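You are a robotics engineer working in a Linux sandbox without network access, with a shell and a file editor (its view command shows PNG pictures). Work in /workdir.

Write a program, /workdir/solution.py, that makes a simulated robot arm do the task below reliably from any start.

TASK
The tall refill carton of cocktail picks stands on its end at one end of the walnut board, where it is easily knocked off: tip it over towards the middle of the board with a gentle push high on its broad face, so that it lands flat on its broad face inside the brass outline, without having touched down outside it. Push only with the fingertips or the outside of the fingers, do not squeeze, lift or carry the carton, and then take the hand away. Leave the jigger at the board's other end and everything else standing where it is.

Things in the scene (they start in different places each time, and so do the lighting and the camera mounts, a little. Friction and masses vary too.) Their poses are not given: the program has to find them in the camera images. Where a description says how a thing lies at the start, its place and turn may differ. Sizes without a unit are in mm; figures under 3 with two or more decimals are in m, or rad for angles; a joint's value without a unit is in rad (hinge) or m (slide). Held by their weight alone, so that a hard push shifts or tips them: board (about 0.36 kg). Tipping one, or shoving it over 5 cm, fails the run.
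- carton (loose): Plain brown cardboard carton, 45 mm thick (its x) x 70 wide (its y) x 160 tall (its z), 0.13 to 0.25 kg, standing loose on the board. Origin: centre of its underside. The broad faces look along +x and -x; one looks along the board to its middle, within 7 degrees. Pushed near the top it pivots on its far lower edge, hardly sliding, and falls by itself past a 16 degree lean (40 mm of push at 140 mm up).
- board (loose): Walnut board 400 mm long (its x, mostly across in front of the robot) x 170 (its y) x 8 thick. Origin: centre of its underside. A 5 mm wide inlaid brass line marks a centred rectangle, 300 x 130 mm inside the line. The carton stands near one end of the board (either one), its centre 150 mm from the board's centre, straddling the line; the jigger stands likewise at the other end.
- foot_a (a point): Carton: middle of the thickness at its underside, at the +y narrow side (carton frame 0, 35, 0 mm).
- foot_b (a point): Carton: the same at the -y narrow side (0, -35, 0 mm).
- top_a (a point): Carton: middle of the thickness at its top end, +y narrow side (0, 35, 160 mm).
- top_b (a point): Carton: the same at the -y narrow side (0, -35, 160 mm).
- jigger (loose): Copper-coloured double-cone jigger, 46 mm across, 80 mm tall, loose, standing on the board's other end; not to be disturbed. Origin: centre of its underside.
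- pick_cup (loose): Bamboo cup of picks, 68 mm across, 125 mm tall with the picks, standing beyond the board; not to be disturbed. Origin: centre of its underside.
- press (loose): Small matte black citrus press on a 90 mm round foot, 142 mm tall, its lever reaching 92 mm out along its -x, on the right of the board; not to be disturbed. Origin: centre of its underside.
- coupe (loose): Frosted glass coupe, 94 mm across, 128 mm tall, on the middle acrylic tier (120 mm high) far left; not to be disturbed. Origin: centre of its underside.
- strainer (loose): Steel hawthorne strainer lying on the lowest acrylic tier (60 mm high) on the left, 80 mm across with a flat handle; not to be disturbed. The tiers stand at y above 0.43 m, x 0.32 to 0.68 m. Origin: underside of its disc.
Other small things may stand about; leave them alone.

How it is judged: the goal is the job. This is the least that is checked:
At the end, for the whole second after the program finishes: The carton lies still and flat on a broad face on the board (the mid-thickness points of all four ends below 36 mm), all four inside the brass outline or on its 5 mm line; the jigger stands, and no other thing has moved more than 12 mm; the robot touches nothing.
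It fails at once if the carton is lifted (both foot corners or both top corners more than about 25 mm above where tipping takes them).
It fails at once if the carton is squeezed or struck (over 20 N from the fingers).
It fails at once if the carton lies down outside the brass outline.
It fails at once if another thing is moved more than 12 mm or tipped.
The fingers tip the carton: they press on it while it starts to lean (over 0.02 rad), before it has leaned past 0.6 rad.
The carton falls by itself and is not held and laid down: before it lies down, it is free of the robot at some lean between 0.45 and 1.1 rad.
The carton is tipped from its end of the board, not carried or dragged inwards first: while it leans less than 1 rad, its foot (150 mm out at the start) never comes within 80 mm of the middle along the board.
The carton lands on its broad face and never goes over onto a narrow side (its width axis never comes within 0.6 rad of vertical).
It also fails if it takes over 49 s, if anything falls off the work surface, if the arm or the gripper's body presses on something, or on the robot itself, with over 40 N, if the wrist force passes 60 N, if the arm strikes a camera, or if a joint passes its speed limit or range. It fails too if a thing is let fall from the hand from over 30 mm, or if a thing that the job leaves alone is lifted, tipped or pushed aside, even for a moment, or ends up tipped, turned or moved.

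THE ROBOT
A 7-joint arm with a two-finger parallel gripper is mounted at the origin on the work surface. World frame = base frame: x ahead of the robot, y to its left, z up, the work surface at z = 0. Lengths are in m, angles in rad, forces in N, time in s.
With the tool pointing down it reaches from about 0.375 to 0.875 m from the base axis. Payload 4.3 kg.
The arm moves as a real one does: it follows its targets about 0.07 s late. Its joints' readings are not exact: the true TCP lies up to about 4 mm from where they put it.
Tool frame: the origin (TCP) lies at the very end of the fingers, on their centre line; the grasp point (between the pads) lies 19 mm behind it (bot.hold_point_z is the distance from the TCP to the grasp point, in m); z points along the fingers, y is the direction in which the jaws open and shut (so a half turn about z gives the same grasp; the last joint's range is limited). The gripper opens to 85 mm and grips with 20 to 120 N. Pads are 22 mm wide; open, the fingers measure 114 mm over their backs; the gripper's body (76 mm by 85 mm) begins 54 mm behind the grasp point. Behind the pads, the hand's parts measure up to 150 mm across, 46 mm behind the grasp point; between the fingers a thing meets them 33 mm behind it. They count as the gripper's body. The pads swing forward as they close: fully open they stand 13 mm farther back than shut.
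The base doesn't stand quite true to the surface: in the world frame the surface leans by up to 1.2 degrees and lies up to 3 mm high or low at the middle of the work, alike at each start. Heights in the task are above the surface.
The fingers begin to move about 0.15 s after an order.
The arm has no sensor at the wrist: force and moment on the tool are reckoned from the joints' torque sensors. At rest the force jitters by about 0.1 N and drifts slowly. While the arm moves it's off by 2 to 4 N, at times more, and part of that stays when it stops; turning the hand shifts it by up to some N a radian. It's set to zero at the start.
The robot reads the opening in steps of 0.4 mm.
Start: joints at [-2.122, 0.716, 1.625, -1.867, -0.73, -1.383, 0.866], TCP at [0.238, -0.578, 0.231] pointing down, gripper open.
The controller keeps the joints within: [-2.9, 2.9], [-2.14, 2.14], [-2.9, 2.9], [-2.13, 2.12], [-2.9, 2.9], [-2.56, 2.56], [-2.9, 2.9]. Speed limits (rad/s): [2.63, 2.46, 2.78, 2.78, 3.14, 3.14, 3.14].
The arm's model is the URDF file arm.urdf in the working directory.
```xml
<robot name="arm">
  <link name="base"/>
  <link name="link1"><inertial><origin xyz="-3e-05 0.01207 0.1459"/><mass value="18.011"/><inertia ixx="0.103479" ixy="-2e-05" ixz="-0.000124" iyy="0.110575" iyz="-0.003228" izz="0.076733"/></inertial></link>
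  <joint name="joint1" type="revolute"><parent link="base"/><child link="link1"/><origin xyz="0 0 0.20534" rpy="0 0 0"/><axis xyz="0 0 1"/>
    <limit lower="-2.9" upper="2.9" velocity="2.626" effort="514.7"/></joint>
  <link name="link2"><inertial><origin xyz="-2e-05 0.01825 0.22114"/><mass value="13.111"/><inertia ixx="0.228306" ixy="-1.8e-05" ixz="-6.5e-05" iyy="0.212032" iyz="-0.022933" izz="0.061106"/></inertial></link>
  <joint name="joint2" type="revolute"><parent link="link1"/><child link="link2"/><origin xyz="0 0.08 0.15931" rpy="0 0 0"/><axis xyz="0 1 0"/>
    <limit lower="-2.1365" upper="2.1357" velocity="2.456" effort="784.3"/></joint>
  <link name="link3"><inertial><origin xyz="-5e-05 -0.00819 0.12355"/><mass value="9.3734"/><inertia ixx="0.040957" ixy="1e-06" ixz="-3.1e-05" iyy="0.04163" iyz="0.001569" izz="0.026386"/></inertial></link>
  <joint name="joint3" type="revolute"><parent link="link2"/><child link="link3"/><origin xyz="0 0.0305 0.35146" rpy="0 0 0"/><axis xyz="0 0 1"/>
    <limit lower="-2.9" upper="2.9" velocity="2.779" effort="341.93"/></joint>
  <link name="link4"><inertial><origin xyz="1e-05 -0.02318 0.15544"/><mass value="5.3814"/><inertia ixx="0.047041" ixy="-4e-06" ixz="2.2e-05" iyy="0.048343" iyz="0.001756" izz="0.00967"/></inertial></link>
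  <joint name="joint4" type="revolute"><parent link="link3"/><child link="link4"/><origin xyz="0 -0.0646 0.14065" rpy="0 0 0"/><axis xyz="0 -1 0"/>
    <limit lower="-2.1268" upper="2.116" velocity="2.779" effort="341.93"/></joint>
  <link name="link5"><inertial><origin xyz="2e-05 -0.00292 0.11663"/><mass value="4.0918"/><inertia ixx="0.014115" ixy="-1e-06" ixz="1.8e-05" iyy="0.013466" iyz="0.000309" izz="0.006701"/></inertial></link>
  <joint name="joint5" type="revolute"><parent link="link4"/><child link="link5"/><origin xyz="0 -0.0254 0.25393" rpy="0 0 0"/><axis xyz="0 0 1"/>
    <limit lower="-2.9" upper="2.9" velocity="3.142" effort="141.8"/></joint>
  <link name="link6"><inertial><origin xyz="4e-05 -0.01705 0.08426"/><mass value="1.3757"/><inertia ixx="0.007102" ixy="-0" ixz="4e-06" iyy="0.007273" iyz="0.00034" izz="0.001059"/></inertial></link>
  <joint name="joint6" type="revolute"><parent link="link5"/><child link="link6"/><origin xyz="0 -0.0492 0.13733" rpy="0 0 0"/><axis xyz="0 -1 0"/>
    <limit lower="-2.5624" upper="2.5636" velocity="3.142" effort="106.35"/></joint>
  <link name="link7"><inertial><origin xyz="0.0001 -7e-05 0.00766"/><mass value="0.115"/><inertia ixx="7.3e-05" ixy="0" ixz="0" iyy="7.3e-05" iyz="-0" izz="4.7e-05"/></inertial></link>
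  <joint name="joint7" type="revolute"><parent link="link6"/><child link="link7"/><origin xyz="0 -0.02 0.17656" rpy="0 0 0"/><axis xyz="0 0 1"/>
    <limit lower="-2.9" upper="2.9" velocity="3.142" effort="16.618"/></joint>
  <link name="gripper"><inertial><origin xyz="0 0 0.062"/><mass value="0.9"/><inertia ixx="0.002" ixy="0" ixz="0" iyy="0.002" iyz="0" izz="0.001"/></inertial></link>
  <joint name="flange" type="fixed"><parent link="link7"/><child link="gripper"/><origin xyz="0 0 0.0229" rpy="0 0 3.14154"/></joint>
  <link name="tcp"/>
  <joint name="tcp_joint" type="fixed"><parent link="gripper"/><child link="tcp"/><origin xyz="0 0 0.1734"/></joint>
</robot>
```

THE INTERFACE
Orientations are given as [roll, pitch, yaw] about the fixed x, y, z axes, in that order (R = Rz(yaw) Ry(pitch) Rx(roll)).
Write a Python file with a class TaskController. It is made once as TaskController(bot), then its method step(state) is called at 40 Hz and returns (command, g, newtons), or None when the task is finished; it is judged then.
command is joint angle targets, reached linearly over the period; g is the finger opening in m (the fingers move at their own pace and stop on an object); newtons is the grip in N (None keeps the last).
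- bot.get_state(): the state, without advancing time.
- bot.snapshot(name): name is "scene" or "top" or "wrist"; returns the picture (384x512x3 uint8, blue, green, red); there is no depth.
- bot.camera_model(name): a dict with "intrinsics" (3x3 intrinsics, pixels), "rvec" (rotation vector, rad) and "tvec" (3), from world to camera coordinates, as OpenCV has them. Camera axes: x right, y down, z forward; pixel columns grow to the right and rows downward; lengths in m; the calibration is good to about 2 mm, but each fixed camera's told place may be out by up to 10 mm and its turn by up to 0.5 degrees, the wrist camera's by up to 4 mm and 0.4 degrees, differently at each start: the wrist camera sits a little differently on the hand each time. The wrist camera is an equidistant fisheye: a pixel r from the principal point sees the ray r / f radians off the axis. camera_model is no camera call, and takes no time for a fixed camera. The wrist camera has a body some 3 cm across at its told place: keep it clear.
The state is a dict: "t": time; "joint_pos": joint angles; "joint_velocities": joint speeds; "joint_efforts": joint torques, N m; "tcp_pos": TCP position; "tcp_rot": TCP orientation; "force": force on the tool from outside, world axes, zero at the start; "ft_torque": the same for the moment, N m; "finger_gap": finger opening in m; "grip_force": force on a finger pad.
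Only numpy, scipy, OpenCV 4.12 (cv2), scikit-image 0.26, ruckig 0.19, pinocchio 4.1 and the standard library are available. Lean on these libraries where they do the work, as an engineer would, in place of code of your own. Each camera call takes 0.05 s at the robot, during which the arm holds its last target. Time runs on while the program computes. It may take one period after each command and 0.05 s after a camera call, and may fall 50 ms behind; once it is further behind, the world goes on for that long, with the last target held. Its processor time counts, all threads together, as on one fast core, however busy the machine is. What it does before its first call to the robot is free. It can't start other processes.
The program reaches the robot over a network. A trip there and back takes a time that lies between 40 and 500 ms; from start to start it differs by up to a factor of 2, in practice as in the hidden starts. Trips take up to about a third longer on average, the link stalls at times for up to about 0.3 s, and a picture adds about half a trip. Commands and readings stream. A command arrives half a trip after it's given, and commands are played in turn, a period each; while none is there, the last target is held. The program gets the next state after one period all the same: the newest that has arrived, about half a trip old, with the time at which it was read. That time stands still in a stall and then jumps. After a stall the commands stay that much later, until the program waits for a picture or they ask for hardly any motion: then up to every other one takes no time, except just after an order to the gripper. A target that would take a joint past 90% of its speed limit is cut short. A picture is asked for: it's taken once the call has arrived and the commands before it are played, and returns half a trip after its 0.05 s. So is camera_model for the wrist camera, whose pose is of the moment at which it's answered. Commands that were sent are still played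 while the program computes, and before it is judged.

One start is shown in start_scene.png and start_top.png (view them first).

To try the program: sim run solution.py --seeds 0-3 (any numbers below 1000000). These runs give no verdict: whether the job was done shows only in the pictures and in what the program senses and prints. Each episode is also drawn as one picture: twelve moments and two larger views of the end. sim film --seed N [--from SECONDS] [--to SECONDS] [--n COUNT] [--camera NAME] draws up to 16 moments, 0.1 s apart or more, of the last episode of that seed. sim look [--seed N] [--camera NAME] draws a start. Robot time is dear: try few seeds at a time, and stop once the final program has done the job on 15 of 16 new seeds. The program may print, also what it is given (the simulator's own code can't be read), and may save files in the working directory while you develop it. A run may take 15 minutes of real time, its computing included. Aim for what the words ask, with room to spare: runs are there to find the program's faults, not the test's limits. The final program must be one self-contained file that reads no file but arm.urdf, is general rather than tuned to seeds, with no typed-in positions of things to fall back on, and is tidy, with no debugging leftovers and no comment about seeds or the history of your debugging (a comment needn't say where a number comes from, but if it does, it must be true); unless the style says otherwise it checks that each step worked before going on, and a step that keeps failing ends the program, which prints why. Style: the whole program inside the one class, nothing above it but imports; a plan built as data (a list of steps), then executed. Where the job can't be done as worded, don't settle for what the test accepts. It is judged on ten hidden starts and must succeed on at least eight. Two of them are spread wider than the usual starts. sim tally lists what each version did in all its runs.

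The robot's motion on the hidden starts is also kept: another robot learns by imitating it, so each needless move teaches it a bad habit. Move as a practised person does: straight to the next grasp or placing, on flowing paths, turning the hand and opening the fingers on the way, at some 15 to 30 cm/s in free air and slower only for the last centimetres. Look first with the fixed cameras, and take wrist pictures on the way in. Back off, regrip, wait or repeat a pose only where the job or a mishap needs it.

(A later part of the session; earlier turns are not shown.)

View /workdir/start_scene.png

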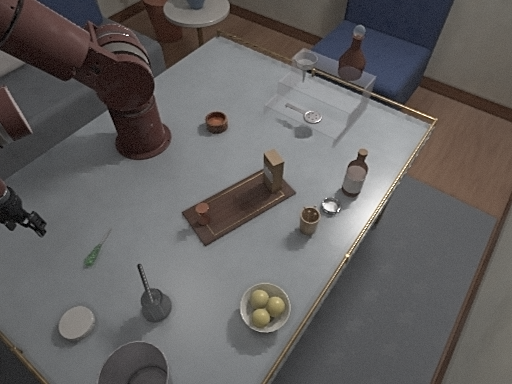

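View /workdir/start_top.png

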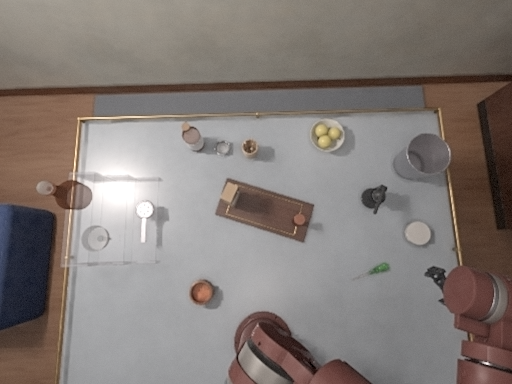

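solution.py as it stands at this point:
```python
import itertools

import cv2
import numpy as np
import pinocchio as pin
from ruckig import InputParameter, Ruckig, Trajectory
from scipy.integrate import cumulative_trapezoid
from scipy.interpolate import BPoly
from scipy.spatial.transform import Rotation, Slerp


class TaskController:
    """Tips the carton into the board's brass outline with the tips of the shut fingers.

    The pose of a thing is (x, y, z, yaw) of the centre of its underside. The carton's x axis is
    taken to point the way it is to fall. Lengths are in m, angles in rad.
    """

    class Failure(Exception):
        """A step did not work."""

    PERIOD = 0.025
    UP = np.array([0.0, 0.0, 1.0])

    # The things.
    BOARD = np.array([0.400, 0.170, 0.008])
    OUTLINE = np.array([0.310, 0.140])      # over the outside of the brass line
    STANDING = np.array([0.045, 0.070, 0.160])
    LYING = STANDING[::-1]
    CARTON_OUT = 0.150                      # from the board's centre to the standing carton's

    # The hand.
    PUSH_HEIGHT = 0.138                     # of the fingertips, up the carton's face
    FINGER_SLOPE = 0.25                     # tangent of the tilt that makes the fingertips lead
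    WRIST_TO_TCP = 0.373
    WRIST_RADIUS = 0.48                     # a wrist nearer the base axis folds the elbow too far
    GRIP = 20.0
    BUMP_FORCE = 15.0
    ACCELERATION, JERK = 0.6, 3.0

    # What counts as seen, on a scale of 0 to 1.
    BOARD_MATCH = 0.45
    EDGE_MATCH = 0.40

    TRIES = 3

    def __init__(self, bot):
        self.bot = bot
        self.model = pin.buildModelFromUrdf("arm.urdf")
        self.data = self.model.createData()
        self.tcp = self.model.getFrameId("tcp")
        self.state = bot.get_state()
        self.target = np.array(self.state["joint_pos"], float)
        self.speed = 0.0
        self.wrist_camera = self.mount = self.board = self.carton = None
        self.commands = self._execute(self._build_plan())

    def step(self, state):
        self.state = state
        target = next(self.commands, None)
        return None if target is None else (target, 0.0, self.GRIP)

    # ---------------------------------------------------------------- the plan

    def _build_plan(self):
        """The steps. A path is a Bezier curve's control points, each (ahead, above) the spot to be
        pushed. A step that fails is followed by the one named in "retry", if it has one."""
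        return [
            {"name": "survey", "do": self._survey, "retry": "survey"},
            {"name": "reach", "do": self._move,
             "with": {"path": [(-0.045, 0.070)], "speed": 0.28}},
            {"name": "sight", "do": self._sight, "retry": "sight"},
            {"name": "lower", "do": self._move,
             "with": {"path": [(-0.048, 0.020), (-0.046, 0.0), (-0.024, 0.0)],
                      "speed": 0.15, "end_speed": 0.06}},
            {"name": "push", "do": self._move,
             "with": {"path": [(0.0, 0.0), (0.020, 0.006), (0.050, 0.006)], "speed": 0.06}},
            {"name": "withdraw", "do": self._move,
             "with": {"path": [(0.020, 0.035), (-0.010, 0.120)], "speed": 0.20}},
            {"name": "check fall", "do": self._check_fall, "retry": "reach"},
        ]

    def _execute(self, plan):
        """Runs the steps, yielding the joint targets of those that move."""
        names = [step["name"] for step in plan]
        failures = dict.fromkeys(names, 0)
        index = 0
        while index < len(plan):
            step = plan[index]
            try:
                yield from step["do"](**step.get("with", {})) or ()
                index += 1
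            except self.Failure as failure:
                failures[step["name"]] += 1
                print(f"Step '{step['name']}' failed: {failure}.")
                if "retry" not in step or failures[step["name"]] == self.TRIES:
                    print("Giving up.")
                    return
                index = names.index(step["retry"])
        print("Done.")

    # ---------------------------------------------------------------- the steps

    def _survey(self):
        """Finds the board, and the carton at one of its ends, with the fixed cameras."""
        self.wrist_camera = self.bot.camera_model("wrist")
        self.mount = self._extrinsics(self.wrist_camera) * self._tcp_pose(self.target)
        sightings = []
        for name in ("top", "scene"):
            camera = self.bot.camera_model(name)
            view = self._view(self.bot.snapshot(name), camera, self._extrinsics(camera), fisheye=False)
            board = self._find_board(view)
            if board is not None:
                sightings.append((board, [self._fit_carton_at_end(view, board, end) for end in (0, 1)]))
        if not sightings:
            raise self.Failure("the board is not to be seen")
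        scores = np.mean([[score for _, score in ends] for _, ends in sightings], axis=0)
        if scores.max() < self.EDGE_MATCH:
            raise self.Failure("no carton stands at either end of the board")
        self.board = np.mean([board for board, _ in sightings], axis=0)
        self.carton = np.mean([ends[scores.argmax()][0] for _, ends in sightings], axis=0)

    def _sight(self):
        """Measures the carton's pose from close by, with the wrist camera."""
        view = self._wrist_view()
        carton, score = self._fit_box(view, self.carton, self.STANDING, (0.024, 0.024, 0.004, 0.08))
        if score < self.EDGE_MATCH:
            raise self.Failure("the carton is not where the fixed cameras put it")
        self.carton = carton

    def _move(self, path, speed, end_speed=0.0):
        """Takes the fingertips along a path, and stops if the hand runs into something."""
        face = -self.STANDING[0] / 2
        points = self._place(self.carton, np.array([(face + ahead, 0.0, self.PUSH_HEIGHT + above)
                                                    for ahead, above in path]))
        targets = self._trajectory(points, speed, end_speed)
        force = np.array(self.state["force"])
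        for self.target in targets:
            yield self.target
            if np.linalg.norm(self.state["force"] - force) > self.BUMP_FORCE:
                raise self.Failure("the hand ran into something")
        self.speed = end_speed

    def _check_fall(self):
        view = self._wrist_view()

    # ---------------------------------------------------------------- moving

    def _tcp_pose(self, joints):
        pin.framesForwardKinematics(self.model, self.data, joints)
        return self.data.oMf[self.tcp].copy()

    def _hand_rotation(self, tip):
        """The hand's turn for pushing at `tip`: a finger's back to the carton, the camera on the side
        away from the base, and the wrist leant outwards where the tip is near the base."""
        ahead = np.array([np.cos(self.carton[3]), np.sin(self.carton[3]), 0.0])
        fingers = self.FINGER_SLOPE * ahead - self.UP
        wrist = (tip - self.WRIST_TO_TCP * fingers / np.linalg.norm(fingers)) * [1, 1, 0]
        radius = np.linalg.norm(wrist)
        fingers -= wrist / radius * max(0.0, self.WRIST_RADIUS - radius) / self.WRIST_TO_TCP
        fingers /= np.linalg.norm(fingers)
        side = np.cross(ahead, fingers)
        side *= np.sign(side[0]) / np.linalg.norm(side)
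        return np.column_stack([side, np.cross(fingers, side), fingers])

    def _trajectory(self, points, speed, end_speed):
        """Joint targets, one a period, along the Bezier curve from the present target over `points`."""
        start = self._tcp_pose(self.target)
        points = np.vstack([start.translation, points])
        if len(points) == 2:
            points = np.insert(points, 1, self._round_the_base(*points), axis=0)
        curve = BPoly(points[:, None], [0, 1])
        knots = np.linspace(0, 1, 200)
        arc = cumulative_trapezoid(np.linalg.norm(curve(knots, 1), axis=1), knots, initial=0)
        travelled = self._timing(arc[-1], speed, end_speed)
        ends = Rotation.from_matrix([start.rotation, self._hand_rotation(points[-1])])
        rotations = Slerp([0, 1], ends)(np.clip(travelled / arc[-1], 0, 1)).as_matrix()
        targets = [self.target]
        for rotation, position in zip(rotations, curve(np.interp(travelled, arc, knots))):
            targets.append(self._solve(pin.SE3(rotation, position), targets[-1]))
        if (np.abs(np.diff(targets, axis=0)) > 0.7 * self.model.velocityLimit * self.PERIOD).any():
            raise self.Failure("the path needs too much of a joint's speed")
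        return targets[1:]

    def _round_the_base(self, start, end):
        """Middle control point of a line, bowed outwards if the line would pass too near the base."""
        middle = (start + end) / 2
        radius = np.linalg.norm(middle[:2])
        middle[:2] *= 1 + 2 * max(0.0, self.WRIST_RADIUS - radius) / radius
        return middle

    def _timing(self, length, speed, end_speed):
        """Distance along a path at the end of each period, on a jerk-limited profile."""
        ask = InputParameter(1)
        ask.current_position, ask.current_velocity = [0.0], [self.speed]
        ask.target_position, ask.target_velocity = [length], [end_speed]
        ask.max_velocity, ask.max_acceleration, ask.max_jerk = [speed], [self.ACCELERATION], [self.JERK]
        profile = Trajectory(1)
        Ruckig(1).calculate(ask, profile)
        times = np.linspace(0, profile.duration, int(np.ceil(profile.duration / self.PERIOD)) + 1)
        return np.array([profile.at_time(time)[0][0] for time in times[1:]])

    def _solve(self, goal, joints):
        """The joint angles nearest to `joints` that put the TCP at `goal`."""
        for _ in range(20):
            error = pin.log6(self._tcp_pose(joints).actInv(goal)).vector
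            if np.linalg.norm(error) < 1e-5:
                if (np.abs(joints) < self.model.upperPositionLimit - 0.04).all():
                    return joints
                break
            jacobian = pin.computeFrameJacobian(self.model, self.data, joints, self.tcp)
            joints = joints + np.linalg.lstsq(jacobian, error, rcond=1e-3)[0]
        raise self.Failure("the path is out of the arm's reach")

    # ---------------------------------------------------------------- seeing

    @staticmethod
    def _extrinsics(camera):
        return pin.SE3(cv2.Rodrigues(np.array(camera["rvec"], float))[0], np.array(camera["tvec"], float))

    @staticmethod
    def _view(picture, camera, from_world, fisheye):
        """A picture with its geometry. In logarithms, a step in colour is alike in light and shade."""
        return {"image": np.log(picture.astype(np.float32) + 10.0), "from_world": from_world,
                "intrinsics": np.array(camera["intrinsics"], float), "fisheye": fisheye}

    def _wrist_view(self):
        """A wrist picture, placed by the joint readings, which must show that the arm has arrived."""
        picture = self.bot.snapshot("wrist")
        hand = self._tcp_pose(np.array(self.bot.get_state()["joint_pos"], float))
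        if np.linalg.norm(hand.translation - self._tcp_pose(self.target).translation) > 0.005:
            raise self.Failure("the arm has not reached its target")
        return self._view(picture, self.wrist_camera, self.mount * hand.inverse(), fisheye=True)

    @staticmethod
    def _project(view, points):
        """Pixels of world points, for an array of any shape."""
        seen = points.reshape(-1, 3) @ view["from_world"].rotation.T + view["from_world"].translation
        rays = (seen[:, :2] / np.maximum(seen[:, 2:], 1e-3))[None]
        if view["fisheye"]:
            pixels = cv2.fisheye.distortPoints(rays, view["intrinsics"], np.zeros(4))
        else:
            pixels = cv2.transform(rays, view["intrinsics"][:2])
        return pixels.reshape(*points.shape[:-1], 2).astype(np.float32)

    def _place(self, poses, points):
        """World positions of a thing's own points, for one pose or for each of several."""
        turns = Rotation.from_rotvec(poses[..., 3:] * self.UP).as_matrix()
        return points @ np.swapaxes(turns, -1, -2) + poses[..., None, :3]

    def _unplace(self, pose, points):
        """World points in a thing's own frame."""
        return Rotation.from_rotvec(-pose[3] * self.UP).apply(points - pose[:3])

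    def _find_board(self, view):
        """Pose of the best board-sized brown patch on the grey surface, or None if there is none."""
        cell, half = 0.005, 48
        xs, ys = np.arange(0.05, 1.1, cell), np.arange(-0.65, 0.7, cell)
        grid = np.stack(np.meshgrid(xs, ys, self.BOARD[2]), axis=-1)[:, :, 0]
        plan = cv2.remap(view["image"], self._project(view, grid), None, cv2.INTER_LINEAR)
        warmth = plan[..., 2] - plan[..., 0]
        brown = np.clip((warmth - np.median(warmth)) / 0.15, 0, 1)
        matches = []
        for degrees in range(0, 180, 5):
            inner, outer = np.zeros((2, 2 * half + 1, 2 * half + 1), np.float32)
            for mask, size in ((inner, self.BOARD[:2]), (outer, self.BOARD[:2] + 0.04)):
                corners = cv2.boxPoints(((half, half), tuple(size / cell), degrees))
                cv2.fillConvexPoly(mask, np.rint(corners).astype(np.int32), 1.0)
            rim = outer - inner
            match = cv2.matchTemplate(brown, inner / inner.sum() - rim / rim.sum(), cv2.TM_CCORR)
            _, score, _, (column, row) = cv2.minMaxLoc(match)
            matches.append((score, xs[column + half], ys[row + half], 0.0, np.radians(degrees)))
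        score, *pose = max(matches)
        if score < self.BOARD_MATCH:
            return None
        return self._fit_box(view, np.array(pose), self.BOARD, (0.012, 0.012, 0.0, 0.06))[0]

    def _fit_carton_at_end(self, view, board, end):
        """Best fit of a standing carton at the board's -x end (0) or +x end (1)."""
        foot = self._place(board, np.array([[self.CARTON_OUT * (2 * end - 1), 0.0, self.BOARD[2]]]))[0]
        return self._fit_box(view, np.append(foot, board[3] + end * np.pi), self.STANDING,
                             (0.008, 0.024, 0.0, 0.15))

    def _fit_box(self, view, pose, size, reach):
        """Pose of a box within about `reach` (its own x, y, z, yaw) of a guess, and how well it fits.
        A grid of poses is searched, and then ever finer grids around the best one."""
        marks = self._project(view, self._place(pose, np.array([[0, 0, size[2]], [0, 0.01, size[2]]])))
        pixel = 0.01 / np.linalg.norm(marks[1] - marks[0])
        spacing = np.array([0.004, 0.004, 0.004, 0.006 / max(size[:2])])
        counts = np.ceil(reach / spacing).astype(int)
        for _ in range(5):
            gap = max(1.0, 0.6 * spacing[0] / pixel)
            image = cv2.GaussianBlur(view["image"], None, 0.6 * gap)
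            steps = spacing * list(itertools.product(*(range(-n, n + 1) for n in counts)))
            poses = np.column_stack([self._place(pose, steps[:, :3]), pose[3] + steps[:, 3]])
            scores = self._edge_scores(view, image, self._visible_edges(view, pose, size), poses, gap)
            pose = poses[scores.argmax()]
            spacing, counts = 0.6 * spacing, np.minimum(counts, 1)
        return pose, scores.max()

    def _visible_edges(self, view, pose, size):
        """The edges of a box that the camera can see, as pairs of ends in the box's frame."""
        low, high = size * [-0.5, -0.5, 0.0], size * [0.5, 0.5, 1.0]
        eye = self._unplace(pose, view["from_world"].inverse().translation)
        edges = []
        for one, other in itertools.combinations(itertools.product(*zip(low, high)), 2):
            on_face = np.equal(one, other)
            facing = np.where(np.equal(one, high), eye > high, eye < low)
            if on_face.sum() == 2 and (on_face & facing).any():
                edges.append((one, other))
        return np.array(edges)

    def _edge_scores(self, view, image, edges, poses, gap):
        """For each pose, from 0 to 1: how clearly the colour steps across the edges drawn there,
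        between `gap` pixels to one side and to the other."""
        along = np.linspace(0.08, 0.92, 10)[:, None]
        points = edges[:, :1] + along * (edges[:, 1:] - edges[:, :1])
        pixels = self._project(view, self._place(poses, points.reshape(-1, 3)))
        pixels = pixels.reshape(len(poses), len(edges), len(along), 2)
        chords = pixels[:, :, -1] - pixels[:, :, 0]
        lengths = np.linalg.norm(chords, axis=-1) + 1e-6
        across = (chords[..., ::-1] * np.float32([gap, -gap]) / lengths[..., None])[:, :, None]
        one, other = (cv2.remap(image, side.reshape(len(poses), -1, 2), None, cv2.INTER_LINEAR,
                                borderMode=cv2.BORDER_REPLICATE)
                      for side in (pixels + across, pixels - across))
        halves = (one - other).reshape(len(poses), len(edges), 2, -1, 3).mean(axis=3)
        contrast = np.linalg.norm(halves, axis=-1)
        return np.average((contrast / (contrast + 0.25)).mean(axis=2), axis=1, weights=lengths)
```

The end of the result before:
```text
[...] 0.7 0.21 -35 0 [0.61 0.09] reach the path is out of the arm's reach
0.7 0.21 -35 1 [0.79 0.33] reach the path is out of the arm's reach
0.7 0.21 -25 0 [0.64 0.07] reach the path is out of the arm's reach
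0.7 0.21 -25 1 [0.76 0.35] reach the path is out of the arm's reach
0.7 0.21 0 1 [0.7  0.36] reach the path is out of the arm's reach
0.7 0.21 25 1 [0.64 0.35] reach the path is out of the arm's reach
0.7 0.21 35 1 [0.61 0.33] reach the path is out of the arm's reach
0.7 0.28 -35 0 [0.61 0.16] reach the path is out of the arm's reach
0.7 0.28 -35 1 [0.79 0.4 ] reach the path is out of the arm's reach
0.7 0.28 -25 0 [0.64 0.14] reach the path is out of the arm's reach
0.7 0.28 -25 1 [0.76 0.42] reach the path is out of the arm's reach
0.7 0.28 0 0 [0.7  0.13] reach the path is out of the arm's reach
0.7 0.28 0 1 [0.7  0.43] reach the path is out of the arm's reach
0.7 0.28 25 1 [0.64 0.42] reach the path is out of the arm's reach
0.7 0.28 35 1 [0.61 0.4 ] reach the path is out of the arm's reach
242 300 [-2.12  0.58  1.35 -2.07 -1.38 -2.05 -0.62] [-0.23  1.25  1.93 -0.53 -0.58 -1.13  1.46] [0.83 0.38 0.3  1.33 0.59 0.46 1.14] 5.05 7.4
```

```bash
cd /workdir; python - <<'E'
s=open('solution.py').read()
s=s.replace('''        rotations = Slerp([0, 1], ends)(np.clip(travelled / arc[-1], 0, 1)).as_matrix()
        targets = [self.target]
        for rotation, position in zip(rotations, curve(np.interp(travelled, arc, knots))):
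            targets.append(self._solve(pin.SE3(rotation, position), targets[-1]))
''','''        progress = np.clip(travelled / arc[-1], 0, 1)
        rotations = Slerp([0, 1], ends)(progress).as_matrix()
        positions = curve(np.interp(travelled, arc, knots))
        swivels = np.interp(progress, [0, 1], [self.target[2], self.SWIVEL])
        targets = [self.target]
        for rotation, position, swivel in zip(rotations, positions, swivels):
            targets.append(self._solve(pin.SE3(rotation, position), swivel, targets[-1]))
''')
s=s.replace('''    def _solve(self, goal, joints):
        """The joint angles nearest to `joints` that put the TCP at `goal`."""
''','''    def _solve(self, goal, swivel, joints):
        """The joint angles near `joints`, with joint 3 at `swivel`, that put the TCP at `goal`."""
        joints, free = joints.copy(), np.arange(7) != 2
        joints[2] = swivel
''')
s=s.replace("joints = joints + np.linalg.lstsq(jacobian, error, rcond=1e-3)[0]","joints[free] += np.linalg.lstsq(jacobian[:, free], error, rcond=1e-3)[0]")
s=s.replace("    GRIP = 20.0\n","    SWIVEL = 0.3                            # joint 3 at work: the elbow up, to reach near the base\n    GRIP = 20.0\n")
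open('solution.py','w').write(s)
E
cat > dev/kin.py <<'E'
import sys;sys.path.insert(0,'.')
import numpy as np,itertools,time
from solution import TaskController as T
q0=np.array([-2.122, 0.716, 1.625, -1.867, -0.73, -1.383, 0.866])
class B:
    def get_state(s): return {'joint_pos':q0,'force':np.zeros(3)}
def run(verbose=False):
  bad=0;n=0;lo=q0.copy();hi=q0.copy();vm=np.zeros(7);ts=[];zmin=9
  for x,y,a,e in itertools.product([.38,.43,.53,.64,.70],[-.22,-.1,0,.14,.28],[-35,0,35],[0,1]):
    c=T(B());yaw=np.radians(90+a)+e*np.pi
    c.carton=np.array([x-.15*np.cos(yaw),y-.15*np.sin(yaw),.008,yaw]);n+=1
    Q=[q0]
    try:
        for s in c._build_plan():
            if s['do']==c._move: Q+=list(s['do'](**s['with']))
        Q=np.array(Q);lo=np.minimum(lo,Q.min(0));hi=np.maximum(hi,Q.max(0));vm=np.maximum(vm,abs(np.diff(Q,axis=0)).max(0)*40);ts.append(len(Q)/40)
    except T.Failure as f:
        bad+=1
        if verbose: print(x,y,a,e,np.round(c.carton[:2],2),s['name'],f)
  print(T.SWIVEL,T.WRIST_RADIUS,bad,n,lo.round(2),hi.round(2),vm.round(2),min(ts),max(ts))
if len(sys.argv)>1:
  for T.SWIVEL in (-.3,0,.3,.6):
    for T.WRIST_RADIUS in (.45,.48,.52): run()
else: run(True)
E
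python dev/kin.py 1
```

```text
-0.3 0.45 80 150 [-2.12  0.21 -0.3  -2.07 -0.73 -1.93 -1.41] [ 0.72  1.31  1.62 -0.09  0.56 -0.7   1.05] [1.69 0.89 1.79 1.55 1.21 0.84 2.02] 5.275 7.5
-0.3 0.48 71 150 [-2.12  0.21 -0.3  -2.07 -0.73 -1.93 -1.41] [ 0.84  1.31  1.62 -0.09  0.56 -0.7   1.22] [1.69 0.89 1.79 1.55 1.19 0.84 2.02] 5.275 7.625
-0.3 0.52 35 150 [-2.12  0.24 -0.3  -2.07 -0.73 -1.93 -1.41] [ 1.49  1.31  1.62 -0.09  0.55 -0.61  1.33] [1.69 0.89 1.79 1.55 1.15 0.84 2.02] 5.275 8.475
0 0.45 85 150 [-2.12  0.2   0.   -2.07 -0.73 -1.92 -1.27] [ 0.36  1.24  1.62 -0.16  0.36 -0.69  1.13] [1.7  0.82 1.9  1.52 1.16 0.78 2.06] 5.05 7.5
0 0.48 78 150 [-2.12  0.2   0.   -2.08 -0.73 -1.92 -1.27] [ 0.49  1.24  1.62 -0.16  0.34 -0.62  1.13] [1.7  0.78 1.9  1.52 1.14 0.78 2.06] 5.05 7.5
0 0.52 43 150 [-2.12  0.25  0.   -2.07 -0.73 -1.92 -1.27] [ 1.21  1.24  1.62 -0.16  0.33 -0.6   1.45] [1.7  0.78 1.9  1.52 1.1  0.78 2.06] 5.05 8.425
0.3 0.45 101 150 [-2.12  0.23  0.3  -2.07 -0.73 -1.87 -1.13] [ 0.3   1.15  1.62 -0.3   0.19 -0.7   1.22] [1.46 0.78 1.9  1.44 1.25 0.8  1.92] 4.9 7.5
0.3 0.48 88 150 [-2.12  0.22  0.3  -2.06 -0.73 -1.87 -1.13] [ 0.3   1.15  1.62 -0.3   0.22 -0.7   1.22] [1.46 0.78 1.9  1.44 1.25 0.8  1.92] 4.9 7.5
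0.3 0.52 62 150 [-2.12  0.25  0.3  -2.07 -0.73 -1.87 -1.13] [ 0.89  1.15  1.62 -0.3   0.22 -0.61  1.59] [1.46 0.78 1.9  1.44 1.25 0.8  1.92] 4.9 8.425
0.6 0.45 103 150 [-2.12  0.21  0.6  -2.07 -0.73 -1.83 -1.  ] [ 0.03  1.08  1.62 -0.48  0.14 -0.67  1.21] [1.3  0.74 1.47 1.27 1.16 0.76 2.14] 4.9 7.275
0.6 0.48 101 150 [-2.12  0.21  0.6  -2.07 -0.73 -1.83 -1.  ] [ 0.03  1.08  1.62 -0.48  0.14 -0.67  1.21] [1.3  0.74 1.47 1.27 1.16 0.76 2.14] 4.9 7.275
0.6 0.52 77 150 [-2.12  0.24  0.6  -2.07 -0.73 -1.83 -1.  ] [ 0.31  1.08  1.62 -0.48  0.18 -0.58  1.63] [1.3  0.8  1.55 1.27 1.27 0.79 2.14] 4.85 7.7
```

```bash
cd /workdir; cat > dev/k2.py <<'E'
import sys;sys.path.insert(0,'.')
import numpy as np,itertools,time
from solution import TaskController as T
np.set_printoptions(precision=2,suppress=True,linewidth=150)
q0=np.array([-2.122, 0.716, 1.625, -1.867, -0.73, -1.383, 0.866])
class B:
    def get_state(s): return {'joint_pos':q0,'force':np.zeros(3)}
T.SWIVEL=0
for car in ([.53,.15,.008,-np.pi/2],[.43,-.15,.008,np.pi/2]):
  c=T(B());c.carton=np.array(car);c.model.upperPositionLimit=np.ones(7)*9
  Q=[]
  for s in c._build_plan():
    if s['do']==c._move: Q+=list(s['do'](**s['with']))
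  for q in Q[::12]:
    p=c._tcp_pose(q);w=p.translation-.373*p.rotation[:,2];print(q,p.translation,'%.3f'%np.hypot(*w[:2]))
  print()
E
python dev/k2.py
```

```text
[-2.12  0.72  1.62 -1.87 -0.73 -1.38  0.87] [ 0.24 -0.58  0.23] 0.625
[-2.1   0.67  1.59 -1.89 -0.7  -1.34  0.85] [ 0.25 -0.56  0.23] 0.616
[-1.99  0.5   1.47 -1.98 -0.57 -1.18  0.78] [ 0.28 -0.51  0.23] 0.579
[-1.8   0.34  1.31 -2.06 -0.45 -1.04  0.7 ] [ 0.33 -0.44  0.23] 0.539
[-1.54  0.25  1.16 -2.11 -0.37 -0.96  0.66] [ 0.36 -0.37  0.23] 0.507
[-1.26  0.2   1.   -2.14 -0.34 -0.93  0.67] [ 0.4  -0.29  0.23] 0.486
[-0.94  0.2   0.84 -2.13 -0.34 -0.93  0.71] [ 0.43 -0.21  0.22] 0.476
[-0.62  0.22  0.68 -2.1  -0.35 -0.94  0.76] [ 0.46 -0.13  0.22] 0.479
[-0.3   0.27  0.52 -2.03 -0.36 -0.98  0.8 ] [ 0.48 -0.05  0.22] 0.494
[ 0.    0.34  0.36 -1.92 -0.35 -1.02  0.82] [0.5  0.03 0.22] 0.520
[ 0.28  0.44  0.21 -1.78 -0.31 -1.07  0.79] [0.52 0.11 0.22] 0.556
[ 0.51  0.54  0.06 -1.62 -0.25 -1.13  0.74] [0.53 0.19 0.22] 0.595
[ 0.6   0.59  0.   -1.55 -0.22 -1.16  0.71] [0.53 0.22 0.22] 0.612
[ 0.6   0.59  0.   -1.55 -0.22 -1.15  0.71] [0.53 0.22 0.21] 0.613
[ 0.6   0.63  0.   -1.58 -0.23 -1.08  0.73] [0.53 0.22 0.18] 0.613
[ 0.58  0.66  0.   -1.64 -0.24 -1.    0.73] [0.53 0.2  0.15] 0.607
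[ 0.56  0.64  0.   -1.67 -0.25 -0.98  0.71] [0.53 0.19 0.15] 0.598
[ 0.53  0.63  0.   -1.69 -0.26 -0.97  0.69] [0.53 0.17 0.15] 0.590
[ 0.51  0.61  0.   -1.71 -0.26 -0.95  0.67] [0.53 0.15 0.15] 0.582
[ 0.48  0.6   0.   -1.73 -0.27 -0.94  0.65] [0.53 0.13 0.15] 0.575
[ 0.46  0.59  0.   -1.75 -0.27 -0.93  0.64] [0.53 0.12 0.15] 0.571
[ 0.47  0.59  0.   -1.73 -0.27 -0.95  0.64] [0.53 0.13 0.16] 0.574
[ 0.51  0.55  0.   -1.66 -0.24 -1.07  0.65] [0.53 0.16 0.2 ] 0.584
[ 0.55  0.52  0.   -1.57 -0.22 -1.19  0.64] [0.53 0.18 0.25] 0.594
[ 0.55  0.51  0.   -1.54 -0.22 -1.23  0.64] [0.53 0.18 0.27] 0.596

[-2.12  0.72  1.62 -1.87 -0.73 -1.38  0.87] [ 0.24 -0.58  0.23] 0.625
[-2.1   0.65  1.56 -1.88 -0.67 -1.32  0.79] [ 0.25 -0.56  0.23] 0.617
[-1.94  0.47  1.31 -1.91 -0.44 -1.15  0.49] [ 0.28 -0.51  0.23] 0.588
[-1.64  0.36  0.98 -1.92 -0.23 -1.06  0.14] [ 0.31 -0.43  0.23] 0.558
[-1.28  0.33  0.65 -1.88 -0.07 -1.05 -0.15] [ 0.35 -0.36  0.22] 0.538
[-0.9   0.37  0.32 -1.82  0.08 -1.07 -0.41] [ 0.39 -0.29  0.22] 0.528
[-0.6   0.42  0.06 -1.74  0.2  -1.11 -0.6 ] [ 0.42 -0.23  0.22] 0.528
[-0.53  0.44  0.   -1.72  0.23 -1.12 -0.65] [ 0.43 -0.22  0.22] 0.529
[-0.53  0.46  0.   -1.73  0.24 -1.1  -0.66] [ 0.43 -0.22  0.21] 0.529
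[-0.53  0.51  0.   -1.77  0.25 -1.01 -0.68] [ 0.43 -0.22  0.17] 0.529
[-0.5   0.52  0.   -1.81  0.27 -0.94 -0.67] [ 0.43 -0.2   0.15] 0.518
[-0.47  0.51  0.   -1.84  0.27 -0.93 -0.65] [ 0.43 -0.18  0.15] 0.508
[-0.44  0.49  0.   -1.86  0.28 -0.92 -0.62] [ 0.43 -0.16  0.15] 0.499
[-0.41  0.47  0.   -1.88  0.29 -0.91 -0.6 ] [ 0.43 -0.15  0.15] 0.490
[-0.37  0.46  0.   -1.9   0.29 -0.89 -0.57] [ 0.43 -0.13  0.15] 0.482
[-0.36  0.46  0.   -1.9   0.3  -0.89 -0.56] [ 0.43 -0.12  0.15] 0.480
[-0.39  0.44  0.   -1.87  0.28 -0.94 -0.57] [ 0.43 -0.14  0.17] 0.487
[-0.44  0.39  0.   -1.79  0.25 -1.08 -0.57] [ 0.43 -0.16  0.22] 0.500
[-0.47  0.36  0.   -1.72  0.24 -1.19 -0.57] [ 0.43 -0.18  0.26] 0.508
```

```bash
cd /workdir; python - <<'E'
s=open('solution.py').read()
s=s.replace("np.interp(progress, [0, 1], [self.target[2], self.SWIVEL])","self.SWIVEL + (self.target[2] - self.SWIVEL) * (1 - progress) ** self.EASE")
s=s.replace("max(0.0, self.WRIST_RADIUS - radius) / radius","max(0.0, self.PASS_RADIUS - radius) / radius")
s=s.replace("    GRIP = 20.0\n","    PASS_RADIUS = 0.53\n    EASE = 1\n    GRIP = 20.0\n")
open('solution.py','w').write(s)
s=open('dev/kin.py').read()
s=s.replace("""  for T.SWIVEL in (-.3,0,.3,.6):
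    for T.WRIST_RADIUS in (.45,.48,.52): run()""","""  for T.SWIVEL,T.WRIST_RADIUS,T.PASS_RADIUS,T.EASE in itertools.product((0,.3),(.49,.52),(.52,.56),(1,1.5)): run()""").replace("print(T.SWIVEL,","print(T.SWIVEL,T.PASS_RADIUS,T.EASE,")
open('dev/kin.py','w').write(s)
E
python dev/kin.py 1
```

```text
0 0.52 1 0.49 51 150 [-2.12  0.25  0.   -2.07 -0.73 -1.92 -1.27] [ 1.21  1.24  1.62 -0.16  0.34 -0.65  1.45] [1.7  0.78 1.9  1.52 1.12 0.78 2.06] 5.05 8.425
0 0.52 1.5 0.49 31 150 [-2.12  0.24  0.   -2.07 -0.73 -1.92 -1.27] [ 1.29  1.24  1.62 -0.16  0.34 -0.6   1.44] [1.62 0.77 1.92 1.42 1.19 0.77 2.07] 5.275 8.475
0 0.56 1 0.49 28 150 [-2.12  0.26  0.   -2.06 -0.73 -1.92 -1.27] [ 1.29  1.24  1.62 -0.16  0.34 -0.6   1.44] [1.7  0.78 1.9  1.51 1.11 0.78 2.06] 5.05 8.625
0 0.56 1.5 0.49 27 150 [-2.12  0.25  0.   -2.07 -0.73 -1.92 -1.27] [ 1.29  1.24  1.62 -0.16  0.34 -0.6   1.44] [1.62 0.71 1.91 1.37 1.19 0.75 2.07] 5.275 8.625
0 0.52 1 0.52 43 150 [-2.12  0.25  0.   -2.07 -0.73 -1.92 -1.27] [ 1.21  1.24  1.62 -0.16  0.33 -0.6   1.45] [1.7  0.78 1.9  1.52 1.1  0.78 2.06] 5.05 8.425
0 0.52 1.5 0.52 28 150 [-2.12  0.24  0.   -2.07 -0.73 -1.92 -1.27] [ 1.29  1.24  1.62 -0.16  0.33 -0.6   1.44] [1.62 0.75 1.92 1.42 1.18 0.76 2.07] 5.275 8.475
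0 0.56 1 0.52 25 150 [-2.12  0.28  0.   -2.07 -0.73 -1.92 -1.27] [ 1.29  1.24  1.62 -0.16  0.33 -0.6   1.44] [1.7  0.78 1.9  1.51 1.1  0.78 2.06] 5.05 8.625
0 0.56 1.5 0.52 25 150 [-2.12  0.26  0.   -2.08 -0.73 -1.92 -1.27] [ 1.29  1.24  1.62 -0.16  0.33 -0.6   1.44] [1.62 0.71 1.91 1.37 1.18 0.75 2.07] 5.275 8.625
0.3 0.52 1 0.49 67 150 [-2.12  0.24  0.3  -2.07 -0.73 -1.87 -1.13] [ 0.89  1.15  1.62 -0.3   0.23 -0.6   1.59] [1.46 0.78 1.9  1.44 1.25 0.8  1.92] 4.9 8.425
0.3 0.52 1.5 0.49 55 150 [-2.12  0.24  0.3  -2.07 -0.73 -1.87 -1.13] [ 0.99  1.15  1.62 -0.3   0.23 -0.6   1.59] [1.6  0.74 1.88 1.36 1.13 0.74 2.04] 5.05 8.425
0.3 0.56 1 0.49 40 150 [-2.12  0.24  0.3  -2.08 -0.73 -1.87 -1.13] [ 1.07  1.15  1.62 -0.3   0.23 -0.6   1.59] [1.46 0.77 1.9  1.4  1.25 0.79 1.92] 4.9 8.625
0.3 0.56 1.5 0.49 41 150 [-2.12  0.24  0.3  -2.07 -0.73 -1.87 -1.13] [ 1.07  1.15  1.62 -0.3   0.23 -0.6   1.59] [1.6  0.68 1.88 1.31 1.12 0.72 2.04] 5.05 8.625
0.3 0.52 1 0.52 62 150 [-2.12  0.25  0.3  -2.07 -0.73 -1.87 -1.13] [ 0.89  1.15  1.62 -0.3   0.22 -0.61  1.59] [1.46 0.78 1.9  1.44 1.25 0.8  1.92] 4.9 8.425
0.3 0.52 1.5 0.52 44 150 [-2.12  0.25  0.3  -2.07 -0.73 -1.87 -1.13] [ 0.99  1.15  1.62 -0.3   0.22 -0.61  1.59] [1.6  0.71 1.88 1.36 1.11 0.72 2.04] 5.05 8.425
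0.3 0.56 1 0.52 29 150 [-2.12  0.26  0.3  -2.08 -0.73 -1.87 -1.13] [ 1.07  1.15  1.62 -0.3   0.22 -0.61  1.59] [1.46 0.77 1.9  1.4  1.25 0.79 1.92] 4.9 8.625
0.3 0.56 1.5 0.52 30 150 [-2.12  0.28  0.3  -2.07 -0.73 -1.87 -1.13] [ 1.07  1.15  1.62 -0.3   0.22 -0.61  1.59] [1.6  0.68 1.88 1.31 1.11 0.72 2.04] 5.05 8.625
```

```bash
cd /workdir; python - <<'E'
s=open('solution.py').read()
a=s.index("    def _move(self, path"); b=s.index("    def _check_fall")
s=s[:a]+'''    def _reach(self, spot, speed):
        """Takes the fingertips to a spot: straight, or bowed as little as the elbow needs to pass the base."""
        start, end = self._tcp_pose(self.target).translation, self._spots([spot])[0]
        middle = (start + end) / 2
        outwards = np.append(middle[:2], 0.0) / np.linalg.norm(middle[:2])
        for bow in np.arange(0.0, 0.4, 0.05):
            route = self._route([middle + bow * outwards, end])
            if route is not None:
                break
        yield from self._follow(route, speed, 0.0)

    def _stroke(self, path, speed, end_speed=0.0):
        """Takes the fingertips along a curve at the carton."""
        yield from self._follow(self._route(self._spots(path)), speed, end_speed)

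'''+s[b:]
a=s.index("    def _trajectory("); b=s.index("    def _timing")
s=s[:a]+'''    def _spots(self, offsets):
        """World positions of points given as (ahead, above) the spot to be pushed."""
        return self._place(self.carton, np.array(
            [(ahead - self.STANDING[0] / 2, 0.0, self.PUSH_HEIGHT + above) for ahead, above in offsets]))

    def _route(self, points):
        """Joint angles against distance along the Bezier curve from the present target over `points`,
        with the hand turning and the elbow rising on the way. None if the arm cannot follow it."""
        start = self._tcp_pose(self.target)
        curve = BPoly(np.vstack([start.translation, points])[:, None], [0, 1])
        knots = np.linspace(0, 1, 25)
        distance = cumulative_trapezoid(np.linalg.norm(curve(knots, 1), axis=1), knots, initial=0)
        progress = distance / distance[-1]
        turn = Slerp([0, 1], Rotation.from_matrix([start.rotation, self._hand_rotation(points[-1])]))
        swivels = self.target[2] * (1 - progress) ** 1.5
        joints = [self.target]
        for rotation, position, swivel in zip(turn(progress[1:]).as_matrix(), curve(knots[1:]), swivels[1:]):
            joints.append(self._solve(pin.SE3(rotation, position), swivel, joints[-1]))
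            if joints[-1] is None:
                return None
        return CubicSpline(distance, joints)

    def _follow(self, route, speed, end_speed):
        """Yields the joint targets along a route, and stops if the hand runs into something."""
        if route is None:
            raise self.Failure("the path is out of the arm's reach")
        speed = min(speed, self.JOINT_SPEED / np.abs(route(route.x, 1)).max())
        force = np.array(self.state["force"])
        for self.target in route(self._timing(route.x[-1], speed, end_speed)):
            yield self.target
            if np.linalg.norm(self.state["force"] - force) > self.BUMP_FORCE:
                raise self.Failure("the hand ran into something")
        self.speed = end_speed

'''+s[b:]
s=s.replace('''                if (np.abs(joints) < self.model.upperPositionLimit - 0.04).all():
                    return joints
                break
''','''                return joints if (np.abs(joints) < self.model.upperPositionLimit - 0.06).all() else None
''').replace('''        raise self.Failure("the path is out of the arm's reach")

    # ---------------------------------------------------------------- seeing''','''        return None

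    # ---------------------------------------------------------------- seeing''')
s=s.replace('''that put the TCP at `goal`."""''','''that put the TCP at `goal`, or None."""''')
s=s.replace('''"do": self._move,
             "with": {"path": [(-0.045, 0.070)], "speed": 0.28}},''','''"do": self._reach, "with": {"spot": (-0.045, 0.070), "speed": 0.28}},''').replace("self._move","self._stroke")
a=s.index("    WRIST_RADIUS =");b=s.index("    GRIP =")
s=s[:a]+"    WRIST_RADII = (0.50, 0.78)              # from the base axis: the elbow neither folded nor straight\n"+s[b:]
s=s.replace("    ACCELERATION, JERK","    JOINT_SPEED = 1.6\n    ACCELERATION, JERK")
s=s.replace("max(0.0, self.WRIST_RADIUS - radius) / self.WRIST_TO_TCP","(np.clip(radius, *self.WRIST_RADII) - radius) / self.WRIST_TO_TCP")
s=s.replace("and the wrist leant outwards where the tip is near the base.","and the wrist leant out or in where the tip is very near or far.")
s=s.replace("import BPoly","import BPoly, CubicSpline")
open('solution.py','w').write(s)
E
cat > dev/kin.py <<'E'
import sys;sys.path.insert(0,'.')
import numpy as np,itertools,time
from solution import TaskController as T
q0=np.array([-2.122, 0.716, 1.625, -1.867, -0.73, -1.383, 0.866])
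class B:
    def get_state(s): return {'joint_pos':q0,'force':np.zeros(3)}
bad=0;n=0;lo=q0.copy();hi=q0.copy();vm=np.zeros(7);am=np.zeros(7);ts=[];R=[];cp=[]
for x,y,a,e in itertools.product([.38,.43,.53,.64,.70],[-.22,-.1,0,.14,.28],[-35,0,35],[0,1]):
    c=T(B());yaw=np.radians(90+a)+e*np.pi
    c.carton=np.array([x-.15*np.cos(yaw),y-.15*np.sin(yaw),.008,yaw]);n+=1
    Q=[q0]
    try:
        for s in c._build_plan():
            if 'with' in s:
                t=time.process_time();q=list(s['do'](**s['with']));cp.append((s['name'],time.process_time()-t));Q+=q
                if s['name']=='reach':
                    P=np.array([c._tcp_pose(k).translation for k in Q]);R.append(np.linalg.norm(np.diff(P,axis=0),axis=1).sum()/np.linalg.norm(P[-1]-P[0]))
        Q=np.array(Q);lo=np.minimum(lo,Q.min(0));hi=np.maximum(hi,Q.max(0));vm=np.maximum(vm,abs(np.diff(Q,axis=0)).max(0)*40);am=np.maximum(am,abs(np.diff(Q,2,axis=0)).max(0)*1600);ts.append(len(Q)/40)
    except T.Failure as f:
        bad+=1;print(x,y,a,e,np.round(c.carton[:2],2),s['name'],f)
print(bad,n,lo.round(2),hi.round(2),'\n',vm.round(2),am.round(1),min(ts),max(ts),np.percentile(R,[10,50,90,100]))
for k in ('reach','lower','push','withdraw'): print(k,max(t for m,t in cp if m==k))
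E
python dev/kin.py
```

```text
0.38 -0.22 35 1 [ 0.29 -0.1 ] lower the path is out of the arm's reach
0.38 -0.1 35 1 [0.29 0.02] reach the path is out of the arm's reach
0.38 0 35 1 [0.29 0.12] reach the path is out of the arm's reach
0.38 0.14 35 1 [0.29 0.26] reach the path is out of the arm's reach
0.38 0.28 0 1 [0.38 0.43] reach the path is out of the arm's reach
0.38 0.28 35 1 [0.29 0.4 ] reach the path is out of the arm's reach
0.43 0 35 1 [0.34 0.12] reach the path is out of the arm's reach
0.43 0.14 35 1 [0.34 0.26] reach the path is out of the arm's reach
0.43 0.28 35 1 [0.34 0.4 ] reach the path is out of the arm's reach
0.53 0.28 35 1 [0.44 0.4 ] reach the path is out of the arm's reach
10 150 [-2.12  0.2  -0.   -2.06 -0.73 -1.69 -1.27] [ 1.01  1.05  1.62 -0.7   0.33 -0.6   1.44] 
 [1.37 0.84 1.49 0.9  1.04 0.86 1.46] [3.7 4.9 7.5 8.4 5.4 9.2 7.2] 5.45 8.5 [1.00000003 1.00000027 1.04180653 1.09333485]
reach 0.007704902999999819
lower 0.0025065209999999283
push 0.002753870999999908
withdraw 0.0028861610000001647
```

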